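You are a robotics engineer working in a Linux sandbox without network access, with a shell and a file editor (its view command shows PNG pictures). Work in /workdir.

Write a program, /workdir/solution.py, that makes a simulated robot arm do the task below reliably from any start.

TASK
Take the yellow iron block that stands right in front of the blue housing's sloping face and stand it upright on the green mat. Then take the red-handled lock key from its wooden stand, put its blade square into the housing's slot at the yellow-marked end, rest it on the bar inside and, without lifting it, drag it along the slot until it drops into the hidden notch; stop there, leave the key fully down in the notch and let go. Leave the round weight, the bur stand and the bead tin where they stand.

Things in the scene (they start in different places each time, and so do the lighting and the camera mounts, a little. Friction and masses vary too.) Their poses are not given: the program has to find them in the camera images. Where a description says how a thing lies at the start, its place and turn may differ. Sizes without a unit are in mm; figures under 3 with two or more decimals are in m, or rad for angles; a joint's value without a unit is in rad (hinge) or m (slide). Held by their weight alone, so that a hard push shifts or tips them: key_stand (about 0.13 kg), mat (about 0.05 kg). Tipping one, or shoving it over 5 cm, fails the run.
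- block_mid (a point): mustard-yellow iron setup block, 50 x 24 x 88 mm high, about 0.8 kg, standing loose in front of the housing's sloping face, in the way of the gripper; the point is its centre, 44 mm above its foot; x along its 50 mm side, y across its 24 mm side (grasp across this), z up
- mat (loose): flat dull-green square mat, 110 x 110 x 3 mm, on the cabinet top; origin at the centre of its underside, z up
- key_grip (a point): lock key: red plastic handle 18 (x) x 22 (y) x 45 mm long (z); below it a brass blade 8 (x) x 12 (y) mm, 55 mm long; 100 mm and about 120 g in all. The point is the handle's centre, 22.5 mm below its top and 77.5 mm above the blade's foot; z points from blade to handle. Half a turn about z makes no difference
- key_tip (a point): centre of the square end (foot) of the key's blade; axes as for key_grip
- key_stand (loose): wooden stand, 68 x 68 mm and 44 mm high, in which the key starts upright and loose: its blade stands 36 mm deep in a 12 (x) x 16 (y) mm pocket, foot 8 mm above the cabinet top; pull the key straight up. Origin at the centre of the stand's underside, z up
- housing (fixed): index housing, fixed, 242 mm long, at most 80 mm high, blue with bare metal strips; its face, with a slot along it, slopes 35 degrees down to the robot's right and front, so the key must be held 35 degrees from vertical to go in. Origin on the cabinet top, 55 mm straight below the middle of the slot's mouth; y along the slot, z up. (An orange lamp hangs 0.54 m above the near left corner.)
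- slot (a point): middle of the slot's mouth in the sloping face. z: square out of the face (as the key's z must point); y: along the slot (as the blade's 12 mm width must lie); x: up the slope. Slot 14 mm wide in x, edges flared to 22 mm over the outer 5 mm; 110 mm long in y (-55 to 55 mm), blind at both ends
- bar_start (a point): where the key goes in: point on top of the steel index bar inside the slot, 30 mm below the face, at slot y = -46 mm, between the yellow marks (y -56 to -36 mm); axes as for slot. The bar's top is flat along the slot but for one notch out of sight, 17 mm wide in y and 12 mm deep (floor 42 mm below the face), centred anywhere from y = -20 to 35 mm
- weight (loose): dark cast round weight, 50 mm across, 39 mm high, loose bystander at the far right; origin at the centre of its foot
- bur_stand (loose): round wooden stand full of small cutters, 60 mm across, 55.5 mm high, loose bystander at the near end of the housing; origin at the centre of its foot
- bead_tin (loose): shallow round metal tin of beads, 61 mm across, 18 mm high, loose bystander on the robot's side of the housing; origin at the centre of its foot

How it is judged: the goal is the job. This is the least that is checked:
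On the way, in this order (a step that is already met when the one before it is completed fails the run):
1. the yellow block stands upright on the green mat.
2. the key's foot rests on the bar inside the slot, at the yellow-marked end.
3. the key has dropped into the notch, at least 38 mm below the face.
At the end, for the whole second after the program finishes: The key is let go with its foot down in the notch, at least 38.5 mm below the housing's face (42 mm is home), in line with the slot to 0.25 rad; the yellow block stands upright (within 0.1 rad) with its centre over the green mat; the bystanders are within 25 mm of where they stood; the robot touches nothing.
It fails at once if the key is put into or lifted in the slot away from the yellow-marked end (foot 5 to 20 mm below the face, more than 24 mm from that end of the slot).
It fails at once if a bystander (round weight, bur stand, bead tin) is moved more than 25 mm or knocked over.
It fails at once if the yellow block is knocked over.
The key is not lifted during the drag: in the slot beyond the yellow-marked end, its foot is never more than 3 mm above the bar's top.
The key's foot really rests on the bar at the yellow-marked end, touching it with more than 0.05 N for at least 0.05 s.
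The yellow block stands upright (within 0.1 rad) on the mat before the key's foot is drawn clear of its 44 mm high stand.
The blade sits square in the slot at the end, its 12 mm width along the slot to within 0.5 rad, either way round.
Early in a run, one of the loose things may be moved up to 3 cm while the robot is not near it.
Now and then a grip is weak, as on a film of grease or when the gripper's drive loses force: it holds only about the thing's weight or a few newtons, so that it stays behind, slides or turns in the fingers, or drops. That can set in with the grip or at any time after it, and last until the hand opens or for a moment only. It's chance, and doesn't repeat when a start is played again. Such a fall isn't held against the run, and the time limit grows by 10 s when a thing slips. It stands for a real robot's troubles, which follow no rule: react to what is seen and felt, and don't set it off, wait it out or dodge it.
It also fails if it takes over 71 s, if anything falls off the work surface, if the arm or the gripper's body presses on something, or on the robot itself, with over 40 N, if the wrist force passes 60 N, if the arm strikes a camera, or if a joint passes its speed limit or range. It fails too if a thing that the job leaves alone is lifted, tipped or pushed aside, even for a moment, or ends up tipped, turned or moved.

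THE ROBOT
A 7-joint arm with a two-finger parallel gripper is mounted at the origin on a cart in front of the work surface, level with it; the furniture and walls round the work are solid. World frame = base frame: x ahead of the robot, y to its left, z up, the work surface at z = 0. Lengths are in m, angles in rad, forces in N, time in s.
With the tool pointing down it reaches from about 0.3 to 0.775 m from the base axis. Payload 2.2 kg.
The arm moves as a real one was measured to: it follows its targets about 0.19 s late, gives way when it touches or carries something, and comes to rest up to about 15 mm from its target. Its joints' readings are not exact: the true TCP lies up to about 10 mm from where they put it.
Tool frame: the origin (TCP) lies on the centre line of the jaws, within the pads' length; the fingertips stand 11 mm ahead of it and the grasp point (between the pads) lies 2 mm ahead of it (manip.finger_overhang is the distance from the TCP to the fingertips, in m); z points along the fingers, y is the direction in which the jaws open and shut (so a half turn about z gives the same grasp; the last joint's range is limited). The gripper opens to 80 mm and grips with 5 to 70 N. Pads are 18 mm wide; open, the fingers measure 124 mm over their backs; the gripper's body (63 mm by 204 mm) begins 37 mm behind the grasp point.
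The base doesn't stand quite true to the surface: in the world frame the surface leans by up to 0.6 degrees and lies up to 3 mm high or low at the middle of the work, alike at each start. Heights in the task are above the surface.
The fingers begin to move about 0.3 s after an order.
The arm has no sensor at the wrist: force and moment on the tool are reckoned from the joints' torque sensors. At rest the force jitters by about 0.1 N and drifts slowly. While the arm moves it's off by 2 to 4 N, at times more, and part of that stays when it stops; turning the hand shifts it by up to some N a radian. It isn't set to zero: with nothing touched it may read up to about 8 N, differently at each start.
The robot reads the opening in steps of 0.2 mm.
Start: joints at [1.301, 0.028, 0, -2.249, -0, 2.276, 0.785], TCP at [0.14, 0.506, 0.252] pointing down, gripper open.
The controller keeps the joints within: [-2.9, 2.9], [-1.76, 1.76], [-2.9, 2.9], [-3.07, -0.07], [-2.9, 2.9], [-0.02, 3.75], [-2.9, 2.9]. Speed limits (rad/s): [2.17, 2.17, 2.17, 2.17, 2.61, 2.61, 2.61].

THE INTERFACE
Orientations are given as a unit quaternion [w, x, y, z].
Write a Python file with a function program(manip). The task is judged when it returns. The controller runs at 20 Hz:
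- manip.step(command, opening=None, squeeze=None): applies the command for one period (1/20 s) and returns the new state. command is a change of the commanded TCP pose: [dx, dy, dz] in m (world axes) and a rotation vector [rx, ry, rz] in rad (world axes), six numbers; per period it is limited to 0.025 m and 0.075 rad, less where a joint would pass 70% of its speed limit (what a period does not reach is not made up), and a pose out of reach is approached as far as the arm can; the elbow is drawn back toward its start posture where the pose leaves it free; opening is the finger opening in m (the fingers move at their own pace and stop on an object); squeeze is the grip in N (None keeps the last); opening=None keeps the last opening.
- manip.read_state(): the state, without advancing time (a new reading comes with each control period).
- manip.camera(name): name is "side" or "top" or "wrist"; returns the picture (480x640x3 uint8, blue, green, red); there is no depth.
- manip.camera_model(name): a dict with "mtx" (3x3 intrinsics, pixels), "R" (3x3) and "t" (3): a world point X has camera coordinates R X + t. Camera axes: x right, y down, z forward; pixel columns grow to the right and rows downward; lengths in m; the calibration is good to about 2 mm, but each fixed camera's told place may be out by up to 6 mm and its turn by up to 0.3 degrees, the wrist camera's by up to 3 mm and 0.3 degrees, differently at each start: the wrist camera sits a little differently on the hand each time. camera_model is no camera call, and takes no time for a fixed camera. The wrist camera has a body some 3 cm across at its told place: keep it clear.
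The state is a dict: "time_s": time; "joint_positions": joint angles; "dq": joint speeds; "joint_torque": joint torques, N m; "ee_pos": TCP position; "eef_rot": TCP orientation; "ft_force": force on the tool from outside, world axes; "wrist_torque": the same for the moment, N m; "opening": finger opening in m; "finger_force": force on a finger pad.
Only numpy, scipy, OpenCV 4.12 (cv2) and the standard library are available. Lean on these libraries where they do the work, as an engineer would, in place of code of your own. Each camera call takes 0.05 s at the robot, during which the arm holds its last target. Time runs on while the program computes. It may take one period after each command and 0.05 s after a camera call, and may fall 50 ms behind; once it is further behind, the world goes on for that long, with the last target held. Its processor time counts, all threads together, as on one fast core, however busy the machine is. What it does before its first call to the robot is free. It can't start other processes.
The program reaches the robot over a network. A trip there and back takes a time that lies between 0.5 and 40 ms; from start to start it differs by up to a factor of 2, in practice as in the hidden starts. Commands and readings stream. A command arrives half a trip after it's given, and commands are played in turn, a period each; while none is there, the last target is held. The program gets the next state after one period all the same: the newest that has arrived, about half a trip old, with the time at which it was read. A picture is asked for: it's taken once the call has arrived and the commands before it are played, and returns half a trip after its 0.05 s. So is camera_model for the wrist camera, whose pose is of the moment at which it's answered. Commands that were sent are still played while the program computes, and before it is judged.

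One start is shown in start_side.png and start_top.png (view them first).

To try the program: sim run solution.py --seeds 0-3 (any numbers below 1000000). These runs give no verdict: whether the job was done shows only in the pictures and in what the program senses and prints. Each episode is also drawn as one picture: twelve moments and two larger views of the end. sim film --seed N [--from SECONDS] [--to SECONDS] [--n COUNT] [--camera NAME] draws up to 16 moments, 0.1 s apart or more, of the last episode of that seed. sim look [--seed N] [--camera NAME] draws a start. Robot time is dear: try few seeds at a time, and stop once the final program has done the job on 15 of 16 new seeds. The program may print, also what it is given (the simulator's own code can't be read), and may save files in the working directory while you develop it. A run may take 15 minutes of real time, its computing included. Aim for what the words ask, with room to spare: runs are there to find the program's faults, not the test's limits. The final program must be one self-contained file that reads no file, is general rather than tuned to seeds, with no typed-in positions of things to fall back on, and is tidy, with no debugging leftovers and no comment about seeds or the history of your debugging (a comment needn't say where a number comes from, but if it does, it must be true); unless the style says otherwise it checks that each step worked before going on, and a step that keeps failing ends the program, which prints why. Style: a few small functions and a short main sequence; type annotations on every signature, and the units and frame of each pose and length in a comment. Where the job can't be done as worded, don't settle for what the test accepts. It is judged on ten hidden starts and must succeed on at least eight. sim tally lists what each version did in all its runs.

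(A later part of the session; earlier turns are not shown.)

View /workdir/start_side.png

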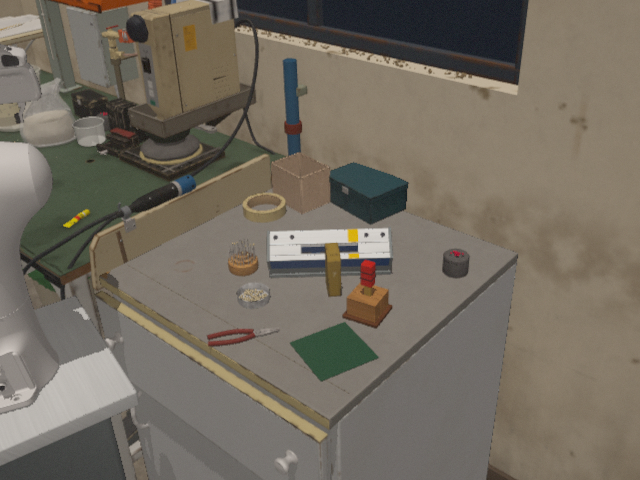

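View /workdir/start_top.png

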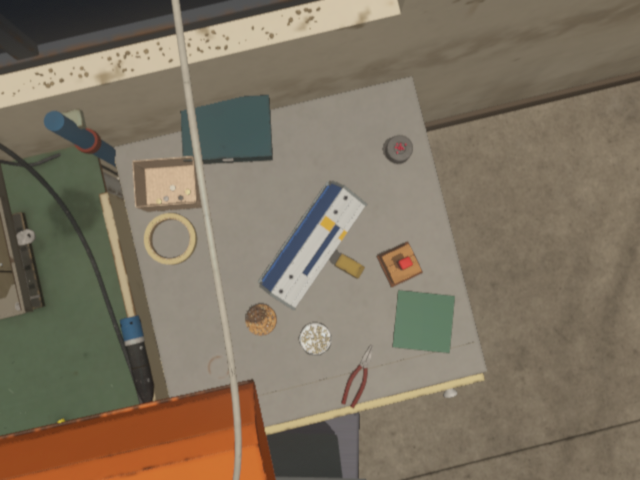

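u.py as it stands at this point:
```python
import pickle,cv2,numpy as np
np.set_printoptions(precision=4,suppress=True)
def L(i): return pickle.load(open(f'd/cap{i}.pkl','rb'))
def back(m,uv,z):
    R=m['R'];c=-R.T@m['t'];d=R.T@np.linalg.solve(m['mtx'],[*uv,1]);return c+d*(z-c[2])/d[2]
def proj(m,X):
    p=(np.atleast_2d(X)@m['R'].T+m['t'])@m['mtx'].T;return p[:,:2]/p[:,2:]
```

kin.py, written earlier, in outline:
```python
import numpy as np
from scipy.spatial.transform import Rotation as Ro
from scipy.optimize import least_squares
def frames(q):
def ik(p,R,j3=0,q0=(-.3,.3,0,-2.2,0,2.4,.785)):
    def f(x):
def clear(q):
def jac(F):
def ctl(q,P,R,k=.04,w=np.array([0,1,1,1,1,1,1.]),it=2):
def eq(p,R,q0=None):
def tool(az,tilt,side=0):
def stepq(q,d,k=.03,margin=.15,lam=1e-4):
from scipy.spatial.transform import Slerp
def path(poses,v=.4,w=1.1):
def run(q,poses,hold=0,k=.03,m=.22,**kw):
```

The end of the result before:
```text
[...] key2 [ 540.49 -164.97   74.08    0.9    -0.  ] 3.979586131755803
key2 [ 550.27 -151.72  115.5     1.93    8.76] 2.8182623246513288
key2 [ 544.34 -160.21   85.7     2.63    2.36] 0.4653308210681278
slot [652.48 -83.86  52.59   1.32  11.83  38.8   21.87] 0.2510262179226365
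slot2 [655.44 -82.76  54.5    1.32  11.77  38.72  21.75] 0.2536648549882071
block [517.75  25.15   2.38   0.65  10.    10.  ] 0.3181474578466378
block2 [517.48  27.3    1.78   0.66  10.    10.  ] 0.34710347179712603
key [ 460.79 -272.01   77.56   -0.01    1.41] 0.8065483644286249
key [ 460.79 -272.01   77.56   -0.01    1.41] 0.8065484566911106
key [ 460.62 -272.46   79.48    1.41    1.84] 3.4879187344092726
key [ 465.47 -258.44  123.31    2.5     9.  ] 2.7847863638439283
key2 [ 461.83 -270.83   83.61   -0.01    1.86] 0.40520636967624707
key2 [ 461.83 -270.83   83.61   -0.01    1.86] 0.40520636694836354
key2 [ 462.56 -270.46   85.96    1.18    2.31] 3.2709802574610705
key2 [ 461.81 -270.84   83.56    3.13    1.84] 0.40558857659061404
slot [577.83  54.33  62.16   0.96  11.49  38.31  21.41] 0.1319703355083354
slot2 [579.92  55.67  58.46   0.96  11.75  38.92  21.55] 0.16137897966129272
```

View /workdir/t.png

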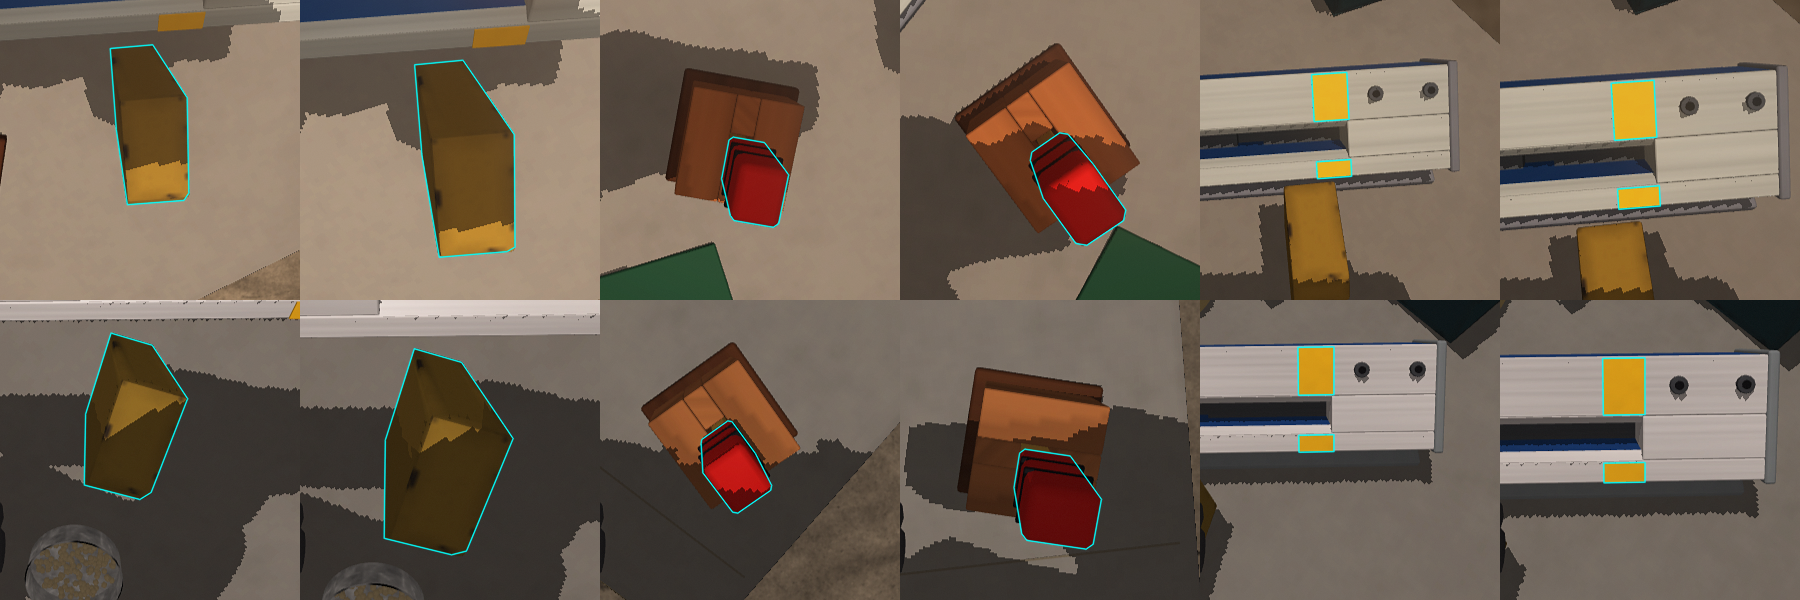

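```bash
cd /workdir; cat > solution.py <<'E'
"""Stand the yellow block on the mat, then seat the lock key in the housing's hidden notch.

Units are m, rad, N and s unless a comment says mm or pixels. A pose is a 4x4 matrix in the
world (base) frame unless a comment names another frame. Object frames are the task's.
"""
import itertools
from collections import deque
from typing import Any, Callable, Optional, Sequence

import cv2
import numpy as np
from scipy.optimize import least_squares
from scipy.spatial.transform import Rotation, Slerp

Array = np.ndarray
Pose = np.ndarray


class Failure(Exception):
    """A step did not work; the message says why."""


# ---------------------------------------------------------------- geometry

def pose(position: Sequence[float] = (0, 0, 0), **turns: float) -> Pose:
    """A shift (m) followed by turns (rad) about the named moving axes, in the order given."""
    result = np.eye(4)
    result[:3, 3] = position
    for axis, angle in turns.items():
        result[:3, :3] = result[:3, :3] @ Rotation.from_euler(axis, angle).as_matrix()
    return result


def hand(position: Sequence[float], azimuth: float, lean: float = 0.0) -> Pose:
    """TCP pose with level jaws; the fingers point down, and by `lean` toward `azimuth`."""
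    return pose(position, z=azimuth, y=-lean, x=np.pi)


def raised(start: Pose, height: float) -> Pose:
    """`start` shifted up by `height` (m, world z)."""
    return pose((0, 0, height)) @ start


def difference(a: Pose, b: Pose) -> Array:
    """Shift (m) and rotation vector (rad), in world axes, that take `b` to `a`."""
    return np.r_[a[:3, 3] - b[:3, 3], Rotation.from_matrix(a[:3, :3] @ b[:3, :3].T).as_rotvec()]


def heading(vector: Array) -> float:
    """Azimuth (rad) of a world vector."""
    return float(np.arctan2(vector[1], vector[0]))


def nearest_half_turn(azimuth: float, wanted: float) -> float:
    """`azimuth` plus the number of half turns that brings it closest to `wanted` (rad)."""
    return azimuth + np.pi * round((wanted - azimuth) / np.pi)


def box(x: Sequence[float], y: Sequence[float], z: Sequence[float]) -> Array:
    """Corners (m) of a box whose bounds are given in mm."""
    return np.array(list(itertools.product(x, y, z))) / 1000


def placed(frame: Pose, points: Array) -> Array:
    """`points` (m, in `frame`) in the parent frame."""
    return points @ frame[:3, :3].T + frame[:3, 3]


# A shape is a list of (colour, corners of a convex part); bounds in mm, in the thing's frame.
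Shape = list[tuple[str, Array]]
BLOCK: Shape = [("yellow", np.vstack([box((-25, 25), (-12, 12), (0, 78)),  # origin: foot
                                      box((-15, 25), (-12, 12), (88,))]))]
MAT: Shape = [("green", box((-55, 55), (-55, 55), (0, 3)))]
MARKS: Shape = [("yellow", box((11.5, 38.5), (-56, -36), (0,))),  # slot frame
                ("yellow", box((-21.5, -11.5), (-56, -36), (0,)))]
HANDLE: Shape = [("red", np.vstack([box((-9, 9), (-9, 9), (-20.5, 20.5)),  # key_grip frame
                                    box((-7, 7), (-11, 11), (-20.5, 20.5)),
                                    box((-7, 7), (-9, 9), (-22.5, 22.5))]))]
KEY: Shape = HANDLE + [("brass", box((-4, 4), (-6, 6), (-77.5, -22.5)))]

SLOPE = np.radians(35)         # of the housing's face
SLOT_HEIGHT = 0.055            # m, slot origin above the surface
KEY_HEIGHT = 0.0855            # m, key_grip above the surface while the key is in its stand
FOOT = pose((0, 0, -0.0775))   # key_tip in the key_grip frame
ENTRY_Y = -0.0445              # m, slot frame: where the blade goes in, between the marks
BAR_Z, NOTCH_Z = -0.030, -0.042  # m, slot frame


# ---------------------------------------------------------------- vision

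COLOURS = {  # OpenCV HSV ranges
    "yellow": [((16, 120, 25), (32, 255, 255))],
    "brass": [((16, 100, 25), (32, 255, 255))],
    "red": [((0, 150, 35), (4, 255, 255)), ((174, 150, 35), (180, 255, 255))],
    "wood": [((6, 100, 40), (15, 255, 255))],
    "green": [((45, 35, 15), (82, 255, 255))],
    "blue": [((100, 70, 30), (122, 255, 255))],
}
WORK_AREA = box((300, 820), (-400, 170), (0,))  # searched in the top picture; world frame


class View:
    """One picture with its camera model."""

    def __init__(self, manip: Any, camera: str) -> None:
        model = manip.camera_model(camera)
        self.hsv = cv2.cvtColor(manip.camera(camera), cv2.COLOR_BGR2HSV)
        self.matrix = model["mtx"] @ np.c_[model["R"], model["t"]]

    def outline(self, points: Array) -> Array:
        """Convex outline (pixels) of world points."""
        image = points @ self.matrix[:, :3].T + self.matrix[:, 3]
        pixels = image[:, :2] / image[:, 2:]
        return pixels[cv2.convexHull(pixels.astype(np.float32), returnPoints=False)[:, 0]]

    def on_plane(self, pixels: Array, height: float) -> Array:
        """World points (m) at z = `height` that are seen at `pixels`."""
        plane = np.c_[self.matrix[:, :2], self.matrix[:, 2:] @ (height, 1)]
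        flat = cv2.perspectiveTransform(pixels.reshape(-1, 1, 2).astype(float), np.linalg.inv(plane))
        return np.c_[flat[:, 0], np.full(len(flat), height)]

    def mask(self, colour: str) -> Array:
        """Pixels of a colour, with thin gaps (such as the handle's ribs) closed."""
        found = np.bitwise_or.reduce([cv2.inRange(self.hsv, *span) for span in COLOURS[colour]])
        size = 7 if colour == "red" else 3
        return cv2.morphologyEx(found, cv2.MORPH_CLOSE, np.ones((size, size), np.uint8))

    def blobs(self, colour: str, region: Array) -> list[Array]:
        """Contours (pixels) of a colour, largest first, centred within the world `region`."""
        border = self.outline(region).astype(np.float32)
        contours = cv2.findContours(self.mask(colour), cv2.RETR_EXTERNAL, cv2.CHAIN_APPROX_NONE)[0]
        inside = [c[:, 0] for c in contours if cv2.contourArea(c) > 15
                  and cv2.pointPolygonTest(border, tuple(c[:, 0].mean(0)), False) > 0]
        return sorted(inside, key=cv2.contourArea, reverse=True)


def outside(outline: Array, pixels: Array) -> Array:
    """Signed distance (pixels) of a blob's edge pixels from a convex outline."""
    edges = np.roll(outline, -1, 0) - outline
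    normals = edges[:, ::-1] * (1, -1) / np.linalg.norm(edges, axis=1, keepdims=True)
    return (pixels @ normals.T - (outline * normals).sum(1)).max(1) + 0.5
E
cat > dev_tail.py <<'E'

# ---- development logging ----
import os as _os, pickle as _pk
_program = program
class _Spy:
    def __init__(s, m):
        s.m = m; s.finger_overhang = m.finger_overhang; s.models = {}
        q = m.camera_model('top')['t']; s.f = open('/workdir/d/run_%s.pkl' % ('%.5f' % q[0])[-5:], 'wb'); print('LOG', s.f.name)
    def rec(s, *a): _pk.dump(a, s.f); s.f.flush()
    def read_state(s): return s.m.read_state()
    def step(s, c, **k):
        st = s.m.step(c, **k); s.rec('step', st, np.array(c), k, _ARM[0].ref if _ARM else None); return st
    def camera_model(s, n): s.models[n] = s.m.camera_model(n); return s.models[n]
    def camera(s, n):
        im = s.m.camera(n); s.rec('pic', s.m.read_state(), n, im, s.models[n]); return im
_ARM = []
_init = Arm.__init__
def _i(self, m): _init(self, m); _ARM.append(self)
Arm.__init__ = _i
np.set_printoptions(precision=4, suppress=True, linewidth=200)
def _brief(r):
    if isinstance(r, np.ndarray) and r.shape == (4, 4): return '%s %s' % ((r[:3, 3] * 1000).round(1), Rotation.from_matrix(r[:3, :3]).as_euler('ZYX', degrees=True).round(1))
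    if isinstance(r, tuple): return ' | '.join(map(_brief, r))
    return str(r)
def _trace(name):
    f = globals()[name]
    def g(*a, **k):
        try: r = f(*a, **k)
        except Failure as e:
            print('%5.1f' % (_ARM[0].state['time_s'] if _ARM else 0), name, 'RAISED', e); raise
        print('%5.1f' % (_ARM[0].state['time_s'] if _ARM else 0), name, _brief(r)); return r
    globals()[name] = g
for _n in _TRACE.split():
    if _n in globals(): _trace(_n)
def program(manip):
    _program(_Spy(manip))
E
python3 - <<'E'
from u import *
import solution as S
class M:
    def __init__(s,d):s.d=d
    def camera(s,n):return s.d[n]
    def camera_model(s,n):return s.d[n+'_m']
for i in range(12):
    v=S.View(M(L(i)),'top');print(i)
    for c in ('yellow','red','green','blue'):
        print('  ',c,[(int(cv2.contourArea(b)),(v.on_plane(b,.06).mean(0)[:2]*1000).astype(int).tolist()) for b in v.blobs(c,S.WORK_AREA)])
E
```

```text
0
   yellow [(350, [520, 33]), (106, [633, 51]), (33, [611, 20])]
   red [(117, [465, -271])]
   green [(3171, [631, -157])]
   blue [(811, [644, 75]), (370, [548, 146]), (227, [584, 62])]
1
   yellow [(423, [667, -132]), (386, [501, 18]), (110, [705, -61]), (31, [694, -94])]
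   red [(98, [542, -154]), (51, [337, -131]), (22, [323, -105])]
   green [(3182, [437, -248]), (110, [746, 125]), (51, [758, 51])]
   blue [(1578, [666, -22]), (203, [653, -67])]
2
   yellow [(305, [583, -15]), (283, [448, 141]), (102, [634, 47]), (29, [619, 13])]
   red [(95, [529, -141])]
   green [(3103, [488, -259])]
   blue [(1063, [615, 83]), (239, [584, 47]), (50, [507, 133])]
3
   yellow [(313, [525, -32]), (107, [451, 131]), (100, [622, 0]), (89, [447, 96]), (27, [600, -30])]
   red [(107, [395, -239]), (16, [774, -160])]
   green [(3047, [597, -175])]
   blue [(1317, [598, 48]), (205, [572, 10])]
4
   yellow [(334, [562, -97]), (328, [485, 32]), (94, [677, -68]), (21, [658, -98])]
   red [(102, [421, -307]), (52, [340, -137]), (24, [324, -110])]
   green [(2989, [601, -197])]
   blue [(1452, [650, -21]), (209, [627, -61])]
5
   yellow [(382, [450, 21]), (353, [605, -101]), (97, [659, -35]), (27, [647, -68])]
   red [(114, [386, -264]), (20, [330, -135])]
   green [(3161, [625, -230])]
   blue [(1495, [621, 4]), (222, [609, -39])]
6
   yellow [(273, [581, -112]), (147, [453, 41]), (94, [639, -54]), (29, [427, 54]), (22, [622, -85])]
   red [(94, [428, -207])]
   green [(3051, [586, -236])]
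   blue [(1371, [610, -7]), (181, [589, -48])]
7
   yellow [(327, [585, -41]), (275, [483, 128]), (108, [667, 0]), (27, [647, -30])]
   red [(109, [677, -201]), (37, [345, -138]), (16, [789, -215])]
   green [(3216, [421, -260])]
   blue [(1463, [641, 47]), (243, [617, 8])]
8
   yellow [(387, [640, -135]), (368, [505, -9]), (98, [711, -72]), (24, [696, -104])]
   red [(118, [386, -272])]
   green [(3106, [560, -236])]
   blue [(1441, [675, -31]), (206, [660, -74])]
9
   yellow [(336, [553, -47]), (164, [411, 105]), (94, [625, 15]), (75, [417, 71]), (27, [613, -19])]
   red [(101, [691, -121]), (48, [340, -140]), (30, [332, -117])]
   green [(3522, [806, 96]), (3081, [475, -227])]
   blue [(1309, [590, 55]), (211, [575, 12])]
10
   yellow [(290, [549, -79]), (95, [663, -57]), (91, [508, 66]), (28, [486, 88]), (25, [642, -86])]
   red [(97, [622, -214])]
   green [(3023, [444, -255])]
   blue [(1415, [638, -8]), (188, [613, -47])]
11
   yellow [(356, [573, -97]), (271, [483, 57]), (102, [666, -69]), (27, [644, -97])]
   red [(108, [662, -232])]
   green [(3230, [530, -209])]
   blue [(1462, [644, -19]), (227, [617, -57])]
```

```bash
cd /workdir; cat >> solution.py <<'E'


def edge_pixels(view: View, colour: str, part: Array, reach: float) -> Array:
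    """Edge of the blob that best matches `part` (world corners), at most `reach` (m) from it."""
    expected = view.outline(part).astype(np.float32)
    region = (part[:, None] + reach * box(*[(-1000, 1000)] * 3)).reshape(-1, 3)
    blobs = [b for b in view.blobs(colour, region)
             if cv2.contourArea(b) > 0.15 * cv2.contourArea(expected)]
    if not blobs:
        raise Failure(f"nothing {colour} is seen where it is expected")
    blob = min(blobs, key=lambda b: np.linalg.norm(b.mean(0) - expected.mean(0)))
    blob = blob[((blob > 0) & (blob < (639, 479))).all(1)]
    return blob[::len(blob) // 200 + 1].astype(float)


def fit(view: View, shape: Shape, guess: Pose, free: str, reach: float,
        turns: Sequence[float] = (0.0,)) -> Pose:
    """Pose at which `shape` has the outline seen in `view`.

    `free` names what may change in the thing's own frame: shifts "xyz" and turns "XYZ".
    The search starts from `guess` turned about its z by each of `turns` (rad).
    """
    edges = [edge_pixels(view, colour, placed(guess, part), reach) for colour, part in shape]
    axes = ["xyzXYZ".index(axis) for axis in free]

    def moved(start: Pose, values: Array) -> Pose:
        twist = np.zeros(6)
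        twist[axes] = values
        change = pose(twist[:3] / 1000)  # the unknowns are in mm and 0.02 rad
        change[:3, :3] = cv2.Rodrigues(twist[3:] / 50)[0]
        return start @ change

    def misfit(values: Array, start: Pose) -> Array:
        frame = moved(start, values)
        return np.concatenate([outside(view.outline(placed(frame, part)), pixels)
                               for (_, part), pixels in zip(shape, edges)])

    results = []
    for start in (guess @ pose(z=turn) for turn in turns):
        values = np.ones(len(axes))
        for loss in ("soft_l1", "cauchy"):
            result = least_squares(misfit, values, loss=loss, args=(start,), ftol=1e-4, max_nfev=30)
            values = result.x
        results.append((result.cost, np.median(np.abs(result.fun)), moved(start, values)))
    _, error, best = min(results, key=lambda r: r[0])
    if error > 2.5:  # pixels
        raise Failure(f"the {shape[0][0]} thing does not have the expected outline")
    return best


def level_frame(slot: Pose) -> Pose:
    """The housing's frame: below the slot on the surface, x toward the back, z up."""
    return pose((*slot[:2, 3], 0), z=heading(slot[:3, 0]))


def find_slot(top: View) -> Pose:
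    """Rough slot pose from the housing's blue back and the yellow mark beside it."""
    blue, yellow = top.blobs("blue", WORK_AREA), top.blobs("yellow", WORK_AREA)
    if not blue or not yellow:
        raise Failure("the housing is not seen")
    back = top.on_plane(blue[0], SLOT_HEIGHT)
    mark = min((top.on_plane(b.mean(0), 0.069)[0] for b in yellow),  # the upper mark's height
               key=lambda p: np.linalg.norm(p - back.mean(0)))
    along = cv2.fitLine(back[:, :2].astype(np.float32), cv2.DIST_L2, 0, 0.01, 0.01)[:2, 0]
    azimuth = nearest_half_turn(heading(along) + np.pi / 2, np.pi / 2)  # the face looks right
    guess = pose(mark, z=azimuth, y=-SLOPE) @ pose(-MARKS[0][1].mean(0))
    return fit(top, MARKS[:1], guess, "xy", 0.01)


def survey(manip: Any) -> tuple[Pose, Pose, Pose, Pose]:
    """Rough poses of slot, block (foot), mat and key_grip from the top camera."""
    top = View(manip, "top")
    slot = find_slot(top)
    housing = level_frame(slot)
    blocks = top.blobs("yellow", placed(housing, box((-150, -45), (-90, 90), (60,))))
    mats = top.blobs("green", placed(housing, box((-500, -50), (-330, 330), (0,))))
    wood = cv2.blur(top.mask("wood"), (35, 35))
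    reds = top.blobs("red", WORK_AREA)
    if not (blocks and mats and reds):
        raise Failure("the block, the mat or the key is not seen")
    handle = max((b.mean(0) for b in reds), key=lambda p: wood[int(p[1]), int(p[0])])
    block = pose((*top.on_plane(blocks[0].mean(0), 0.05)[0, :2], 0), z=heading(slot[:3, 0]))
    mat = pose(top.on_plane(mats[0].mean(0), 0)[0])
    return (slot, fit(top, BLOCK, block, "xyZ", 0.02),
            fit(top, MAT, mat, "xyZ", 0.02, (0, np.pi / 4)), pose(top.on_plane(handle, KEY_HEIGHT)[0]))


# ---------------------------------------------------------------- arm

PERIOD = 0.05
LINKS = [(0, 0.333, 0), (0, 0, -1), (0, 0.316, 1), (0.0825, 0, 1), (-0.0825, 0.384, -1),
         (0, 0, 1), (0.088, 0, 1)]  # modified DH: a (m), d (m), alpha (quarter turns)
STICTION = np.array([0.014, 0.024, 0.018, 0.010, 0.036, 0.022, 0.027])  # rad of joint lag
POSTURE_JOINTS = np.array([0, 1, 1, 1, 1, 1, 0])  # those the controller draws back


def jacobian(joints: Array, tcp: Array) -> Array:
    """6x7 world-frame Jacobian at the TCP position `tcp` (m)."""
    origin, axes, columns = np.zeros(3), np.eye(3), []
    for (a, d, alpha), angle in zip(LINKS, joints):
        axes = axes @ cv2.Rodrigues(np.array([alpha * np.pi / 2, 0, 0]))[0]
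        origin = origin + axes @ (a, 0, d)
        axes = axes @ cv2.Rodrigues(np.array([0, 0, angle]))[0]
        columns.append(np.r_[np.cross(axes[:, 2], tcp - origin), axes[:, 2]])
    return np.array(columns).T


class Arm:
    """Makes the TCP follow a reference pose in spite of the arm's lag and joint stiction."""

    def __init__(self, manip: Any) -> None:
        self.manip = manip
        self.state = manip.read_state()
        self.posture = self.state["joint_positions"].copy()
        self.ref = self.tcp
        self.past = deque([self.ref] * 6, maxlen=6)  # recent references, oldest first
        self.boost = np.zeros(6)                     # stiction offset now in the command

    @property
    def tcp(self) -> Pose:
        """Measured TCP pose."""
        result = pose(self.state["ee_pos"])
        result[:3, :3] = Rotation.from_quat(self.state["eef_rot"], scalar_first=True).as_matrix()
        return result

    def step(self, ref: Pose, slack: Optional[Array] = None, **grip: float) -> None:
        """One period toward `ref`. Along the world unit vector `slack` the arm may give way."""
        tcp, joints = self.tcp, self.state["joint_positions"]
        late = np.array([difference(old, tcp) for old in list(self.past)[:4]])
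        error = np.clip(0, late.min(0), late.max(0))  # the part that lag does not explain
        ahead = difference(ref, tcp)
        if slack is not None:
            error[:3] -= slack * (slack @ error[:3])
            ahead[:3] -= slack * (slack @ late[2, :3])
        matrix = jacobian(joints, tcp[:3, 3])
        drift = 0.1 * POSTURE_JOINTS * (self.posture - joints)
        wanted = drift + np.linalg.pinv(matrix) @ (ahead - matrix @ drift)
        boost = matrix @ np.clip(6 * wanted, -STICTION, STICTION)
        command = difference(ref, self.ref) + boost - self.boost + 0.06 * error
        self.state = self.manip.step(command, **grip)
        self.ref, self.boost = ref, boost
        self.past.append(ref)

    def move(self, *waypoints: Pose, speed: float = 0.25, spin: float = 0.9,
             tolerance: float = 0.002, **grip: float) -> None:
        """Go through `waypoints` at `speed` (m/s) and `spin` (rad/s); settle to `tolerance` (m)."""
        poses = np.array([self.ref, *waypoints])
        legs = np.array([difference(b, a) for a, b in zip(poses, poses[1:])]).reshape(-1, 2, 3)
        times = np.r_[0, np.cumsum((np.linalg.norm(legs, axis=2) / (speed, spin)).max(1) + 1e-6)]
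        count = int(times[-1] / PERIOD) + 1
        progress = np.cumsum(np.convolve(np.ones(count) / count, np.ones(6) / 6))
        turn = Slerp(times, Rotation.from_matrix(poses[:, :3, :3]))
        for time in np.minimum(progress, 1) * times[-1]:
            ref = pose([np.interp(time, times, poses[:, axis, 3]) for axis in range(3)])
            ref[:3, :3] = turn(time).as_matrix()
            self.step(ref, **grip)
        for _ in range(20):
            error = difference(self.ref, self.tcp) * (1, 1, 1, 0.1, 0.1, 0.1)
            if np.linalg.norm(error) < tolerance:
                break
            self.step(self.ref)

    def look(self, camera: str = "wrist") -> View:
        """Take a picture; the arm holds its target meanwhile."""
        view = View(self.manip, camera)
        self.state = self.manip.read_state()
        return view

    def fingers(self, opening: float, squeeze: float = 70.0, slack: Optional[Array] = None) -> float:
        """Order an opening (m) and return the one at which the fingers stop."""
        readings = []
        while len(readings) < 10 or (np.ptp(readings[-3:]) > 0.0005 and len(readings) < 40):
            self.step(self.ref, slack, opening=opening, squeeze=squeeze)
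            readings.append(self.state["opening"])
        return readings[-1]

    def press(self, direction: Array, force: float, speed: float, travel: float,
              free_run: float) -> Array:
        """Advance along the world unit vector `direction` until it is resisted by `force` (N).

        The first `free_run` (m) are taken to be free of contact; the force read there is
        returned as the sensor's offset. Fails if nothing is met within `travel` (m).
        """
        start, offsets = self.ref, []
        for distance in np.arange(0, travel, speed * PERIOD):
            self.step(pose(direction * distance) @ start, direction)
            if distance <= free_run:
                offsets.append(self.state["ft_force"])
                continue
            offset = np.mean(offsets[-3:], axis=0)
            if (offset - self.state["ft_force"]) @ direction > force:
                return offset
        raise Failure("no contact was felt")


def swing_in(arm: Arm) -> None:
    """Bring the arm to the work with its elbow out to the right, clear of the lamp.

    With the elbow up, the forearm would hit the lamp over most of the work. The arm passes the
    lamp folded, then leans the hand while it unfolds. That leaves joint 2 negative, a posture
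    in which the controller itself keeps the elbow out.
    """
    route = [  # radius (m) and bearing from the base, height (m), hand azimuth and lean
        (0.33, 1.1, 0.19, 1.2, 0), (0.32, 0.5, 0.19, 0.9, 0), (0.33, -0.1, 0.19, 0.8, 0.15),
        (0.40, -0.6, 0.18, 0.6, 0.6), (0.58, -0.46, 0.18, 0.9, 0.6), (0.60, -0.25, 0.17, 1.0, 0.3)]
    arm.move(*(hand((r * np.cos(bearing), r * np.sin(bearing), z), azimuth, lean)
               for r, bearing, z, azimuth, lean in route), tolerance=0.02)
    check_elbow(arm)


def check_elbow(arm: Arm) -> None:
    """Fail unless the elbow is out to the right."""
    joints = arm.state["joint_positions"]
    if joints[1] > -0.2 or joints[2] > -1.4:
        raise Failure("the elbow is not out to the right, so the forearm would hit the lamp")


# ---------------------------------------------------------------- block

DOWN = np.array([0.0, 0.0, -1.0])
BLOCK_GRIP = 0.075    # m, TCP above the block's foot; the hand's body then clears the key
CARRY = 0.027         # m, the foot's height in transit: over the bead tin, yet a short fall
KEEP_OFF = 0.105      # m, between the carried block's centre and the key


def pick_block(arm: Arm, block: Pose) -> Pose:
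    """Grasp the block across its 24 mm side and lift it; returns where it stood."""
    azimuth = nearest_half_turn(heading(block[:3, 0]), 1.0)
    arm.move(hand((*block[:2, 3], 0.15), azimuth), tolerance=0.004, opening=0.06)
    block = fit(arm.look(), BLOCK, block, "xyzZ", 0.04, (0, np.pi))
    grasp = hand(block[:3, 3] + (0, 0, BLOCK_GRIP), nearest_half_turn(heading(block[:3, 0]), azimuth))
    arm.move(raised(grasp, 0.04), speed=0.15, tolerance=0.005)
    arm.move(grasp, speed=0.1)
    if abs(arm.fingers(0.0) - 0.024) > 0.003:
        raise Failure("the fingers did not close on the block")
    arm.look()
    arm.move(raised(grasp, CARRY), speed=0.08, tolerance=0.003)
    arm.look()
    return block


def carry_route(start: Array, goal: Array, key: Array, slot: Pose) -> list[Array]:
    """Points (m, world xy) from `start` to `goal` that keep away from housing and key stand."""
    from_housing = -level_frame(slot)[:2, 0]
    points = np.linspace(start + 0.02 * from_housing, goal, 12)
    for point in points[:-1]:
        while np.linalg.norm(point - key) < KEEP_OFF:
            point += 0.002 * side
    return list(points)
E
python3 - <<'E'
from u import *
import solution as S,time
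class M:
    def __init__(s,d):s.d=d
    def camera(s,n):return s.d[n]
    def camera_model(s,n):return s.d[n+'_m']
f=lambda T:np.r_[T[:2,3]*1000,np.degrees(S.heading(T[:3,0]))].round()
for i in range(12):
    t=time.time();r=S.survey(M(L(i)));t=time.time()-t;v=S.View(M(L(i)),'side')
    H=np.linalg.inv(S.level_frame(r[0]))
    print(i,f(r[0]),'rel',*[f(H@x) for x in r[1:]],round(t,2),'side',f(S.fit(v,S.MAT,r[2],'xyZ',.04))-f(r[2]),f(S.fit(v,S.HANDLE,r[3],'xy',.04))-f(r[3]),f(S.fit(v,S.BLOCK,r[1],'xyZ',.04))-f(r[1]))
import kin
q=np.random.rand(7);F=kin.frames(q);print(np.abs(kin.jac(F)-S.jacobian(q,F[-1][:3,3])).max())
E
```

```text
0 [583.  60.  55.] rel [-58.  37. -17.] [-152. -170.   27.] [-335.  -91.  -55.] 0.08 side [-9. -1.  0.] [-7. -1.  0.] [-7. -1.  4.]
1 [655. -70.  76.] rel [-58. -28.   1.] [-235.  170.  -77.] [-107.   89.  -76.] 0.06 side [  5. -13.   0.] [  5. -12.   0.] [  7. -11.  -3.]
2 [584.  44.  69.] rel [-57. -21.  -1.] [-326.  -23.  -58.] [-191.  -16.  -69.] 0.06 side [ 1.  3. -1.] [2. 3. 0.] [ 4.  6. -2.]
3 [571.   7.  57.] rel [-60.  16. -12.] [-140. -128.  -54.] [-299.   11.  -57.] 0.06 side [ 2. 10.  0.] [2. 8. 0.] [ 1. 12.  2.]
4 [627. -64.  61.] rel [-61.  39.  -9.] [-132.  -49.  -53.] [-308.   60.  -61.] 0.05 side [3. 5. 0.] [0. 4. 0.] [3. 9. 1.]
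5 [609. -42.  74.] rel [-57. -14. -15.] [-182.  -73.    6.] [-270.  151.  -74.] 0.05 side [ 3. -5.  0.] [ 4. -6.  0.] [ 7. -1. -4.]
6 [589. -52.  63.] rel [-58. -20.  11.] [-171.  -87.  -56.] [-208.   72.  -63.] 0.06 side [ 6. 10. -1.] [ 7. 12.  0.] [ 9. 11. -1.]
7 [616.   5.  60.] rel [-56.   3.  -8.] [-339.   33.  -58.] [-146. -153.  -60.] 0.05 side [-5.  5.  0.] [-3.  4.  0.] [-4.  7.  5.]
8 [660. -78.  72.] rel [-62.   1. -14.] [-189.   41.  -65.] [-266.  199.  -72.] 0.06 side [-13.   2.   0.] [-11.   1.   0.] [-12.   3.  -4.]
9 [575.   9.  73.] rel [-61.   4.  -8.] [-263.   23.  -74.] [ -90. -146.  -73.] 0.06 side [ 2. -5.  0.] [ 1. -4.  0.] [ 3. -5. -5.]
Traceback (most recent call last):
  File "<stdin>", line 11, in <module>
  File "/workdir/solution.py", line 164, in fit
    edges = [edge_pixels(view, colour, placed(guess, part), reach) for colour, part in shape]
             ~~~~~~~~~~~^^^^^^^^^^^^^^^^^^^^^^^^^^^^^^^^^^^^^^^^^^
  File "/workdir/solution.py", line 151, in edge_pixels
    raise Failure(f"nothing {colour} is seen where it is expected")
solution.Failure: nothing yellow is seen where it is expected
```

```bash
cd /workdir; python3 - <<'E'
from u import *
import solution as S,time
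class M:
    def __init__(s,d):s.d=d
    def camera(s,n):return s.d[n]
    def camera_model(s,n):return s.d[n+'_m']
for i in range(12):
    r=S.survey(M(L(i)));o=[]
    for c in ('top','side'):
        v=S.View(M(L(i)),c)
        for P in (S.placed(r[1],S.box((-10,10),(-4,4),(30,70))),S.placed(r[2],S.box((-35,35),(-35,35),(0,))),S.placed(r[3],S.box((-3,3),(-3,3),(-10,20))),S.WORK_AREA):
            m=np.zeros((480,640),np.uint8);cv2.fillConvexPoly(m,v.outline(P).astype(int),1);o.append(np.median(v.hsv[m>0],0).astype(int))
    print(i,*o)
E
```

```text
0 [ 21 155 166] [ 67  73 113] [  1 190 204] [ 20  35 151] [ 21 174  83] [ 71 112  83] [  1 223 117] [ 19  31 135]
1 [ 21 163 165] [ 64  79 104] [  2 196 210] [ 20  51 151] [ 21 178  83] [ 67 109  82] [25 75 95] [ 18  47 138]
2 [ 21 154 164] [ 66  53 134] [  1 173 208] [ 18  31 151] [ 21 177  83] [ 70 108  83] [  2 227 103] [ 18  33 136]
3 [ 21 156 176] [ 67  85 108] [  1 192 205] [ 20  38 158] [ 21 173 100] [ 70 106  95] [  1 219 126] [ 20  31 148]
4 [ 21 161 181] [ 60  58 134] [  2 174 196] [ 19  46 166] [ 20 185  95] [ 66 105  97] [  2 232 121] [ 17  47 162]
5 [ 22 157 181] [ 66  74 124] [  2 177 199] [ 20  35 166] [ 20 143  93] [66 90 85] [  2 176 103] [ 20  39 137]
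6 [ 21 139 159] [ 67  59 118] [  2 166 180] [ 18  29 147] [ 21 181  90] [ 72 121  81] [  1 233 115] [ 17  26 133]
7 [ 21 161 155] [ 67  73 107] [  2 179 187] [ 20  34 141] [ 21 126  98] [ 70 109 103] [  3 149 125] [ 20  27 165]
8 [ 21 158 175] [ 65  65 128] [  1 187 202] [ 20  36 161] [ 20 130 104] [ 67  88 104] [  3 159 114] [ 18  33 160]
9 [ 21 163 187] [ 56  62 135] [  3 176 200] [ 19  54 172] [ 20 136 111] [60 77 95] [  2 182 130] [ 18  51 153]
10 [ 20 144 170] [ 59  49 135] [  1 178 209] [ 18  42 156] [ 19 101 124] [54 62 85] [  3 169 130] [ 19  47 129]
11 [ 21 156 168] [ 69  89 100] [  1 195 195] [ 18  35 151] [ 20 146 113] [65 66 99] [  2 177 121] [ 19  34 130]
```

```bash
cd /workdir; python3 - <<'E'
s=open('solution.py').read()
s=s[:s.index('def carry_route')]
s=s.replace('(16, 120, 25)','(16, 90, 25)').replace('(0, 150, 35)','(0, 110, 35)').replace('(174, 150, 35)','(174, 110, 35)').replace('(45, 35, 15)','(45, 28, 15)').replace('KEEP_OFF = 0.105 ','KEEP_OFF = 0.100 ')
s+='''def carry_route(start: Array, goal: Array, key: Array, slot: Pose) -> Array:
    """Shortest way (m, world xy) round the key stand that keeps off the housing and far side."""
    radius = min(KEEP_OFF, *(0.95 * np.linalg.norm(end - key) for end in (start, goal)))
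    if np.linalg.norm(np.linspace(start, goal, 30) - key, axis=1).min() > radius:
        return np.array([start, goal])
    angles = np.linspace(0, 2 * np.pi, 16, endpoint=False)
    points = np.vstack([start, goal, key + radius * np.c_[np.cos(angles), np.sin(angles)]])
    hull = list(ConvexHull(points).vertices)
    hull = hull[hull.index(0):] + hull[:hull.index(0)]
    split = hull.index(1)

    def cost(route: Array) -> float:
        toward_housing = ((route - start) @ level_frame(slot)[:2, 0]).max()
        beyond = route[:, 0].max() - max(start[0], goal[0])
        return np.linalg.norm(np.diff(route, axis=0), axis=1).sum() + 10 * (toward_housing + beyond)

    return min(points[hull[:split + 1]], points[[0] + hull[:split - 1:-1]], key=cost)


def set_block_down(arm: Arm, mat: Pose, key: Pose, slot: Pose) -> None:
    """Carry the held block low to the mat, lower it until it stands and let go."""
    start, height = arm.ref[:2, 3] - 0.015 * level_frame(slot)[:2, 0], arm.ref[2, 3]
    goal, to_key = mat[:2, 3], key[:2, 3] - mat[:2, 3]
    # The block travels lengthwise, unless that would put the hand's long side over the key.
    azimuth = nearest_half_turn(heading(to_key if np.linalg.norm(to_key) < 0.15 else goal - start), 1.0)
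    route = carry_route(start, goal, key[:2, 3], slot)
    along = np.r_[0, np.cumsum(np.linalg.norm(np.diff(route, axis=0), axis=1))]
    azimuths = np.interp(along, (0, min(along[-1], 0.15)), (heading(arm.ref[:3, 0]), azimuth))
    arm.move(*(hand((*point, height), a) for point, a in zip(route, azimuths)), speed=0.13, tolerance=0.004)
    arm.look()
    arm.press(DOWN, 12, 0.025, 0.07, 0.012)
    arm.fingers(0.06, slack=DOWN)
    arm.move(hand((*goal, 0.15), azimuth), speed=0.15, tolerance=0.01)
    arm.look()
    arm.look("side")


# ---------------------------------------------------------------- key

KEY_LEAN = np.radians(12)  # the hand leans this much more than the key: the forearm stays low
GRASP = hand((0, 0, 0), 0, KEY_LEAN)  # TCP in the key_grip frame


def pick_key(arm: Arm, key: Pose) -> None:
    """Grasp the handle across its 22 mm side and draw the key straight up out of its stand."""
    arm.move(hand((*key[:2, 3], 0.15), 1.0, KEY_LEAN), tolerance=0.005, opening=0.06)
    key = fit(arm.look(), HANDLE, key, "xyzZ", 0.04, np.arange(4) * np.pi / 4)
    key = pose(key[:3, 3], z=nearest_half_turn(heading(key[:3, 0]), 1.0))
    arm.move(raised(key, 0.045) @ GRASP, speed=0.1, tolerance=0.003)
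    key = fit(arm.look(), HANDLE, key, "xyzZ", 0.02)
    arm.move(key @ GRASP, speed=0.08, tolerance=0.0015)
    if abs(arm.fingers(0.0) - 0.022) > 0.002:
        raise Failure("the fingers did not close on the handle's 22 mm side")
    arm.look()
    arm.move(raised(key, 0.05) @ GRASP, speed=0.07, tolerance=0.01)
    arm.look()


def insert_key(arm: Arm, slot: Pose) -> None:
    held = np.linalg.inv(GRASP)
    at = lambda y, z: slot @ pose((0, y, z)) @ np.linalg.inv(held @ FOOT)
    arm.move(raised(arm.ref, 0.05), at(-0.01, 0.07), at(-0.01, 0.025), tolerance=0.003)
    view = arm.look()
    slot = fit(view, MARKS, slot, "xyzZ", 0.02)
    held = np.linalg.inv(arm.tcp) @ fit(view, KEY, arm.tcp @ held, "xyzY", 0.01)
    print(held)
    arm.move(at(ENTRY_Y, 0.012), speed=0.08, tolerance=0.0015)
    arm.look()
    inward = -slot[:3, 2]
    arm.move(at(ENTRY_Y, -0.012), speed=0.04, tolerance=1)
    offset = arm.press(inward, 10, 0.02, 0.05, 0.006)
    for _ in range(10):
        arm.step(arm.ref, inward)
    arm.look()
    depths = []
    for _ in range(110):
        force = (offset - arm.state["ft_force"]) @ inward
        arm.step(pose(slot[:3, 1] * 0.018 * PERIOD + inward * np.clip(0.00005 * (12 - force), -.001, .001)) @ arm.ref, inward)
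        foot = (np.linalg.inv(slot) @ arm.tcp @ held @ FOOT)[:3, 3]
        depths.append(foot[2])
        print(foot * 1000, (arm.state["ft_force"] - offset) @ slot[:3, :3], (np.linalg.inv(slot) @ arm.ref @ held @ FOOT)[:3, 3] * 1000)
        if foot[2] < np.median(depths[-15:]) - 0.003:
            break
    for _ in range(25):
        force = (offset - arm.state["ft_force"]) @ inward
        arm.step(pose(inward * np.clip(0.0001 * (14 - force), -.001, .001)) @ arm.ref, inward)
        foot = (np.linalg.inv(slot) @ arm.tcp @ held @ FOOT)[:3, 3]
        print('seat', foot * 1000, (arm.state["ft_force"] - offset) @ slot[:3, :3], (np.linalg.inv(slot) @ arm.ref @ held @ FOOT)[:3, 3] * 1000)
    arm.look()
    arm.move(arm.tcp, tolerance=1)
    arm.fingers(0.06)
    arm.look()
    arm.move(pose(-inward * 0.05) @ arm.ref, speed=0.1, tolerance=0.004)
    arm.look()


def program(manip: Any) -> None:
    """Do the job."""
    slot, block, mat, key = survey(manip)
    arm = Arm(manip)
    swing_in(arm)
    pick_block(arm, block)
    side = arm.look("side")
    mat, key = fit(side, MAT, mat, "xyZ", 0.04), fit(side, HANDLE, key, "xy", 0.04)
    set_block_down(arm, mat, key, slot)
    pick_key(arm, key)
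    insert_key(arm, slot)
'''
s=s.replace("from scipy.spatial.transform","from scipy.spatial import ConvexHull\nfrom scipy.spatial.transform")
open('solution.py','w').write(s)
E
cat > run.sh <<'E'
#!/bin/bash
cd /workdir; (cat solution.py; echo "_TRACE='survey fit swing_in pick_block set_block_down carry_route pick_key insert_key $TR'"; cat dev_tail.py; [ -n "$EXTRA" ] && cat $EXTRA) > dev.py; sim run dev.py --seeds $1
E
chmod +x run.sh; ./run.sh 1
```

```text
seed 1: stopped at 28.78 s: the program stopped with an error, or used up its computing time (28.78 s)
  peaks (forces smoothed over 0.04 s; joint_speed as a share of its limit): {'wrist_N': 11.69, 'joint_speed': 0.63}
  printed:
    Traceback (most recent call last):
      File "/workdir/dev.py", line 527, in program
        _program(_Spy(manip))
        ~~~~~~~~^^^^^^^^^^^^^
      File "/workdir/dev.py", line 490, in program
        insert_key(arm, slot)
        ~~~~~~~~~~^^^^^^^^^^^
      File "/workdir/dev.py", line 519, in g
        try: r = f(*a, **k)
                 ~^^^^^^^^^
      File "/workdir/dev.py", line 447, in insert_key
        slot = fit(view, MARKS, slot, "xyzZ", 0.02)
      File "/workdir/dev.py", line 519, in g
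        try: r = f(*a, **k)
                 ~^^^^^^^^^
      File "/workdir/dev.py", line 189, in fit
        raise Failure(f"the {shape[0][0]} thing does not have the expected outline")
    program.Failure: the yellow thing does not have the expected outline
    LOG /workdir/d/run_04827.pkl
      0.0 fit [654.9 -70.4  54.6] [ 75.9 -35.    0. ]
      0.0 fit [ 668.4 -133.9    0. ] [77.2  0.   0. ]
      0.0 fit [ 433.  -256.8    0. ] [-1.2  0.   0. ]
      0.0 survey [654.9 -70.4  54.6] [ 75.9 -35.    0. ] | [ 668.4 -133.9    0. ] [77.2  0.   0. ] | [ 433.  -256.8    0. ] [-1.2  0.   0. ] | [ 542.  -152.4   85.5] [0. 0. 0.]
      4.9 swing_in None
      6.2 fit [ 670.4 -148.3    0.3] [76.8  0.   0. ]
     11.5 pick_block [ 670.4 -148.3    0.3] [76.8  0.   0. ]
     11.6 fit [ 460.7 -279.8    0. ] [-1.2  0.   0. ]
     11.6 fit [ 546.6 -163.8   85.5] [0. 0. 0.]
     11.6 carry_route [[ 0.6667 -0.1629]
     [ 0.6173 -0.2346]
     [ 0.5849 -0.2562]
     [ 0.5466 -0.2638]
     [ 0.4607 -0.2798]]
     17.1 set_block_down None
     18.3 fit [ 544.1 -165.1   82.4] [-29.3   0.    0. ]
     21.2 fit [ 546.3 -158.5   84.9] [-29.2   0.    0. ]
     25.0 pick_key None
     28.8 fit RAISED the yellow thing does not have the expected outline
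     28.8 insert_key RAISED the yellow thing does not have the expected outline
seed 1 drawn, picture: /workdir/pics/film_19_1.png
1 run
```

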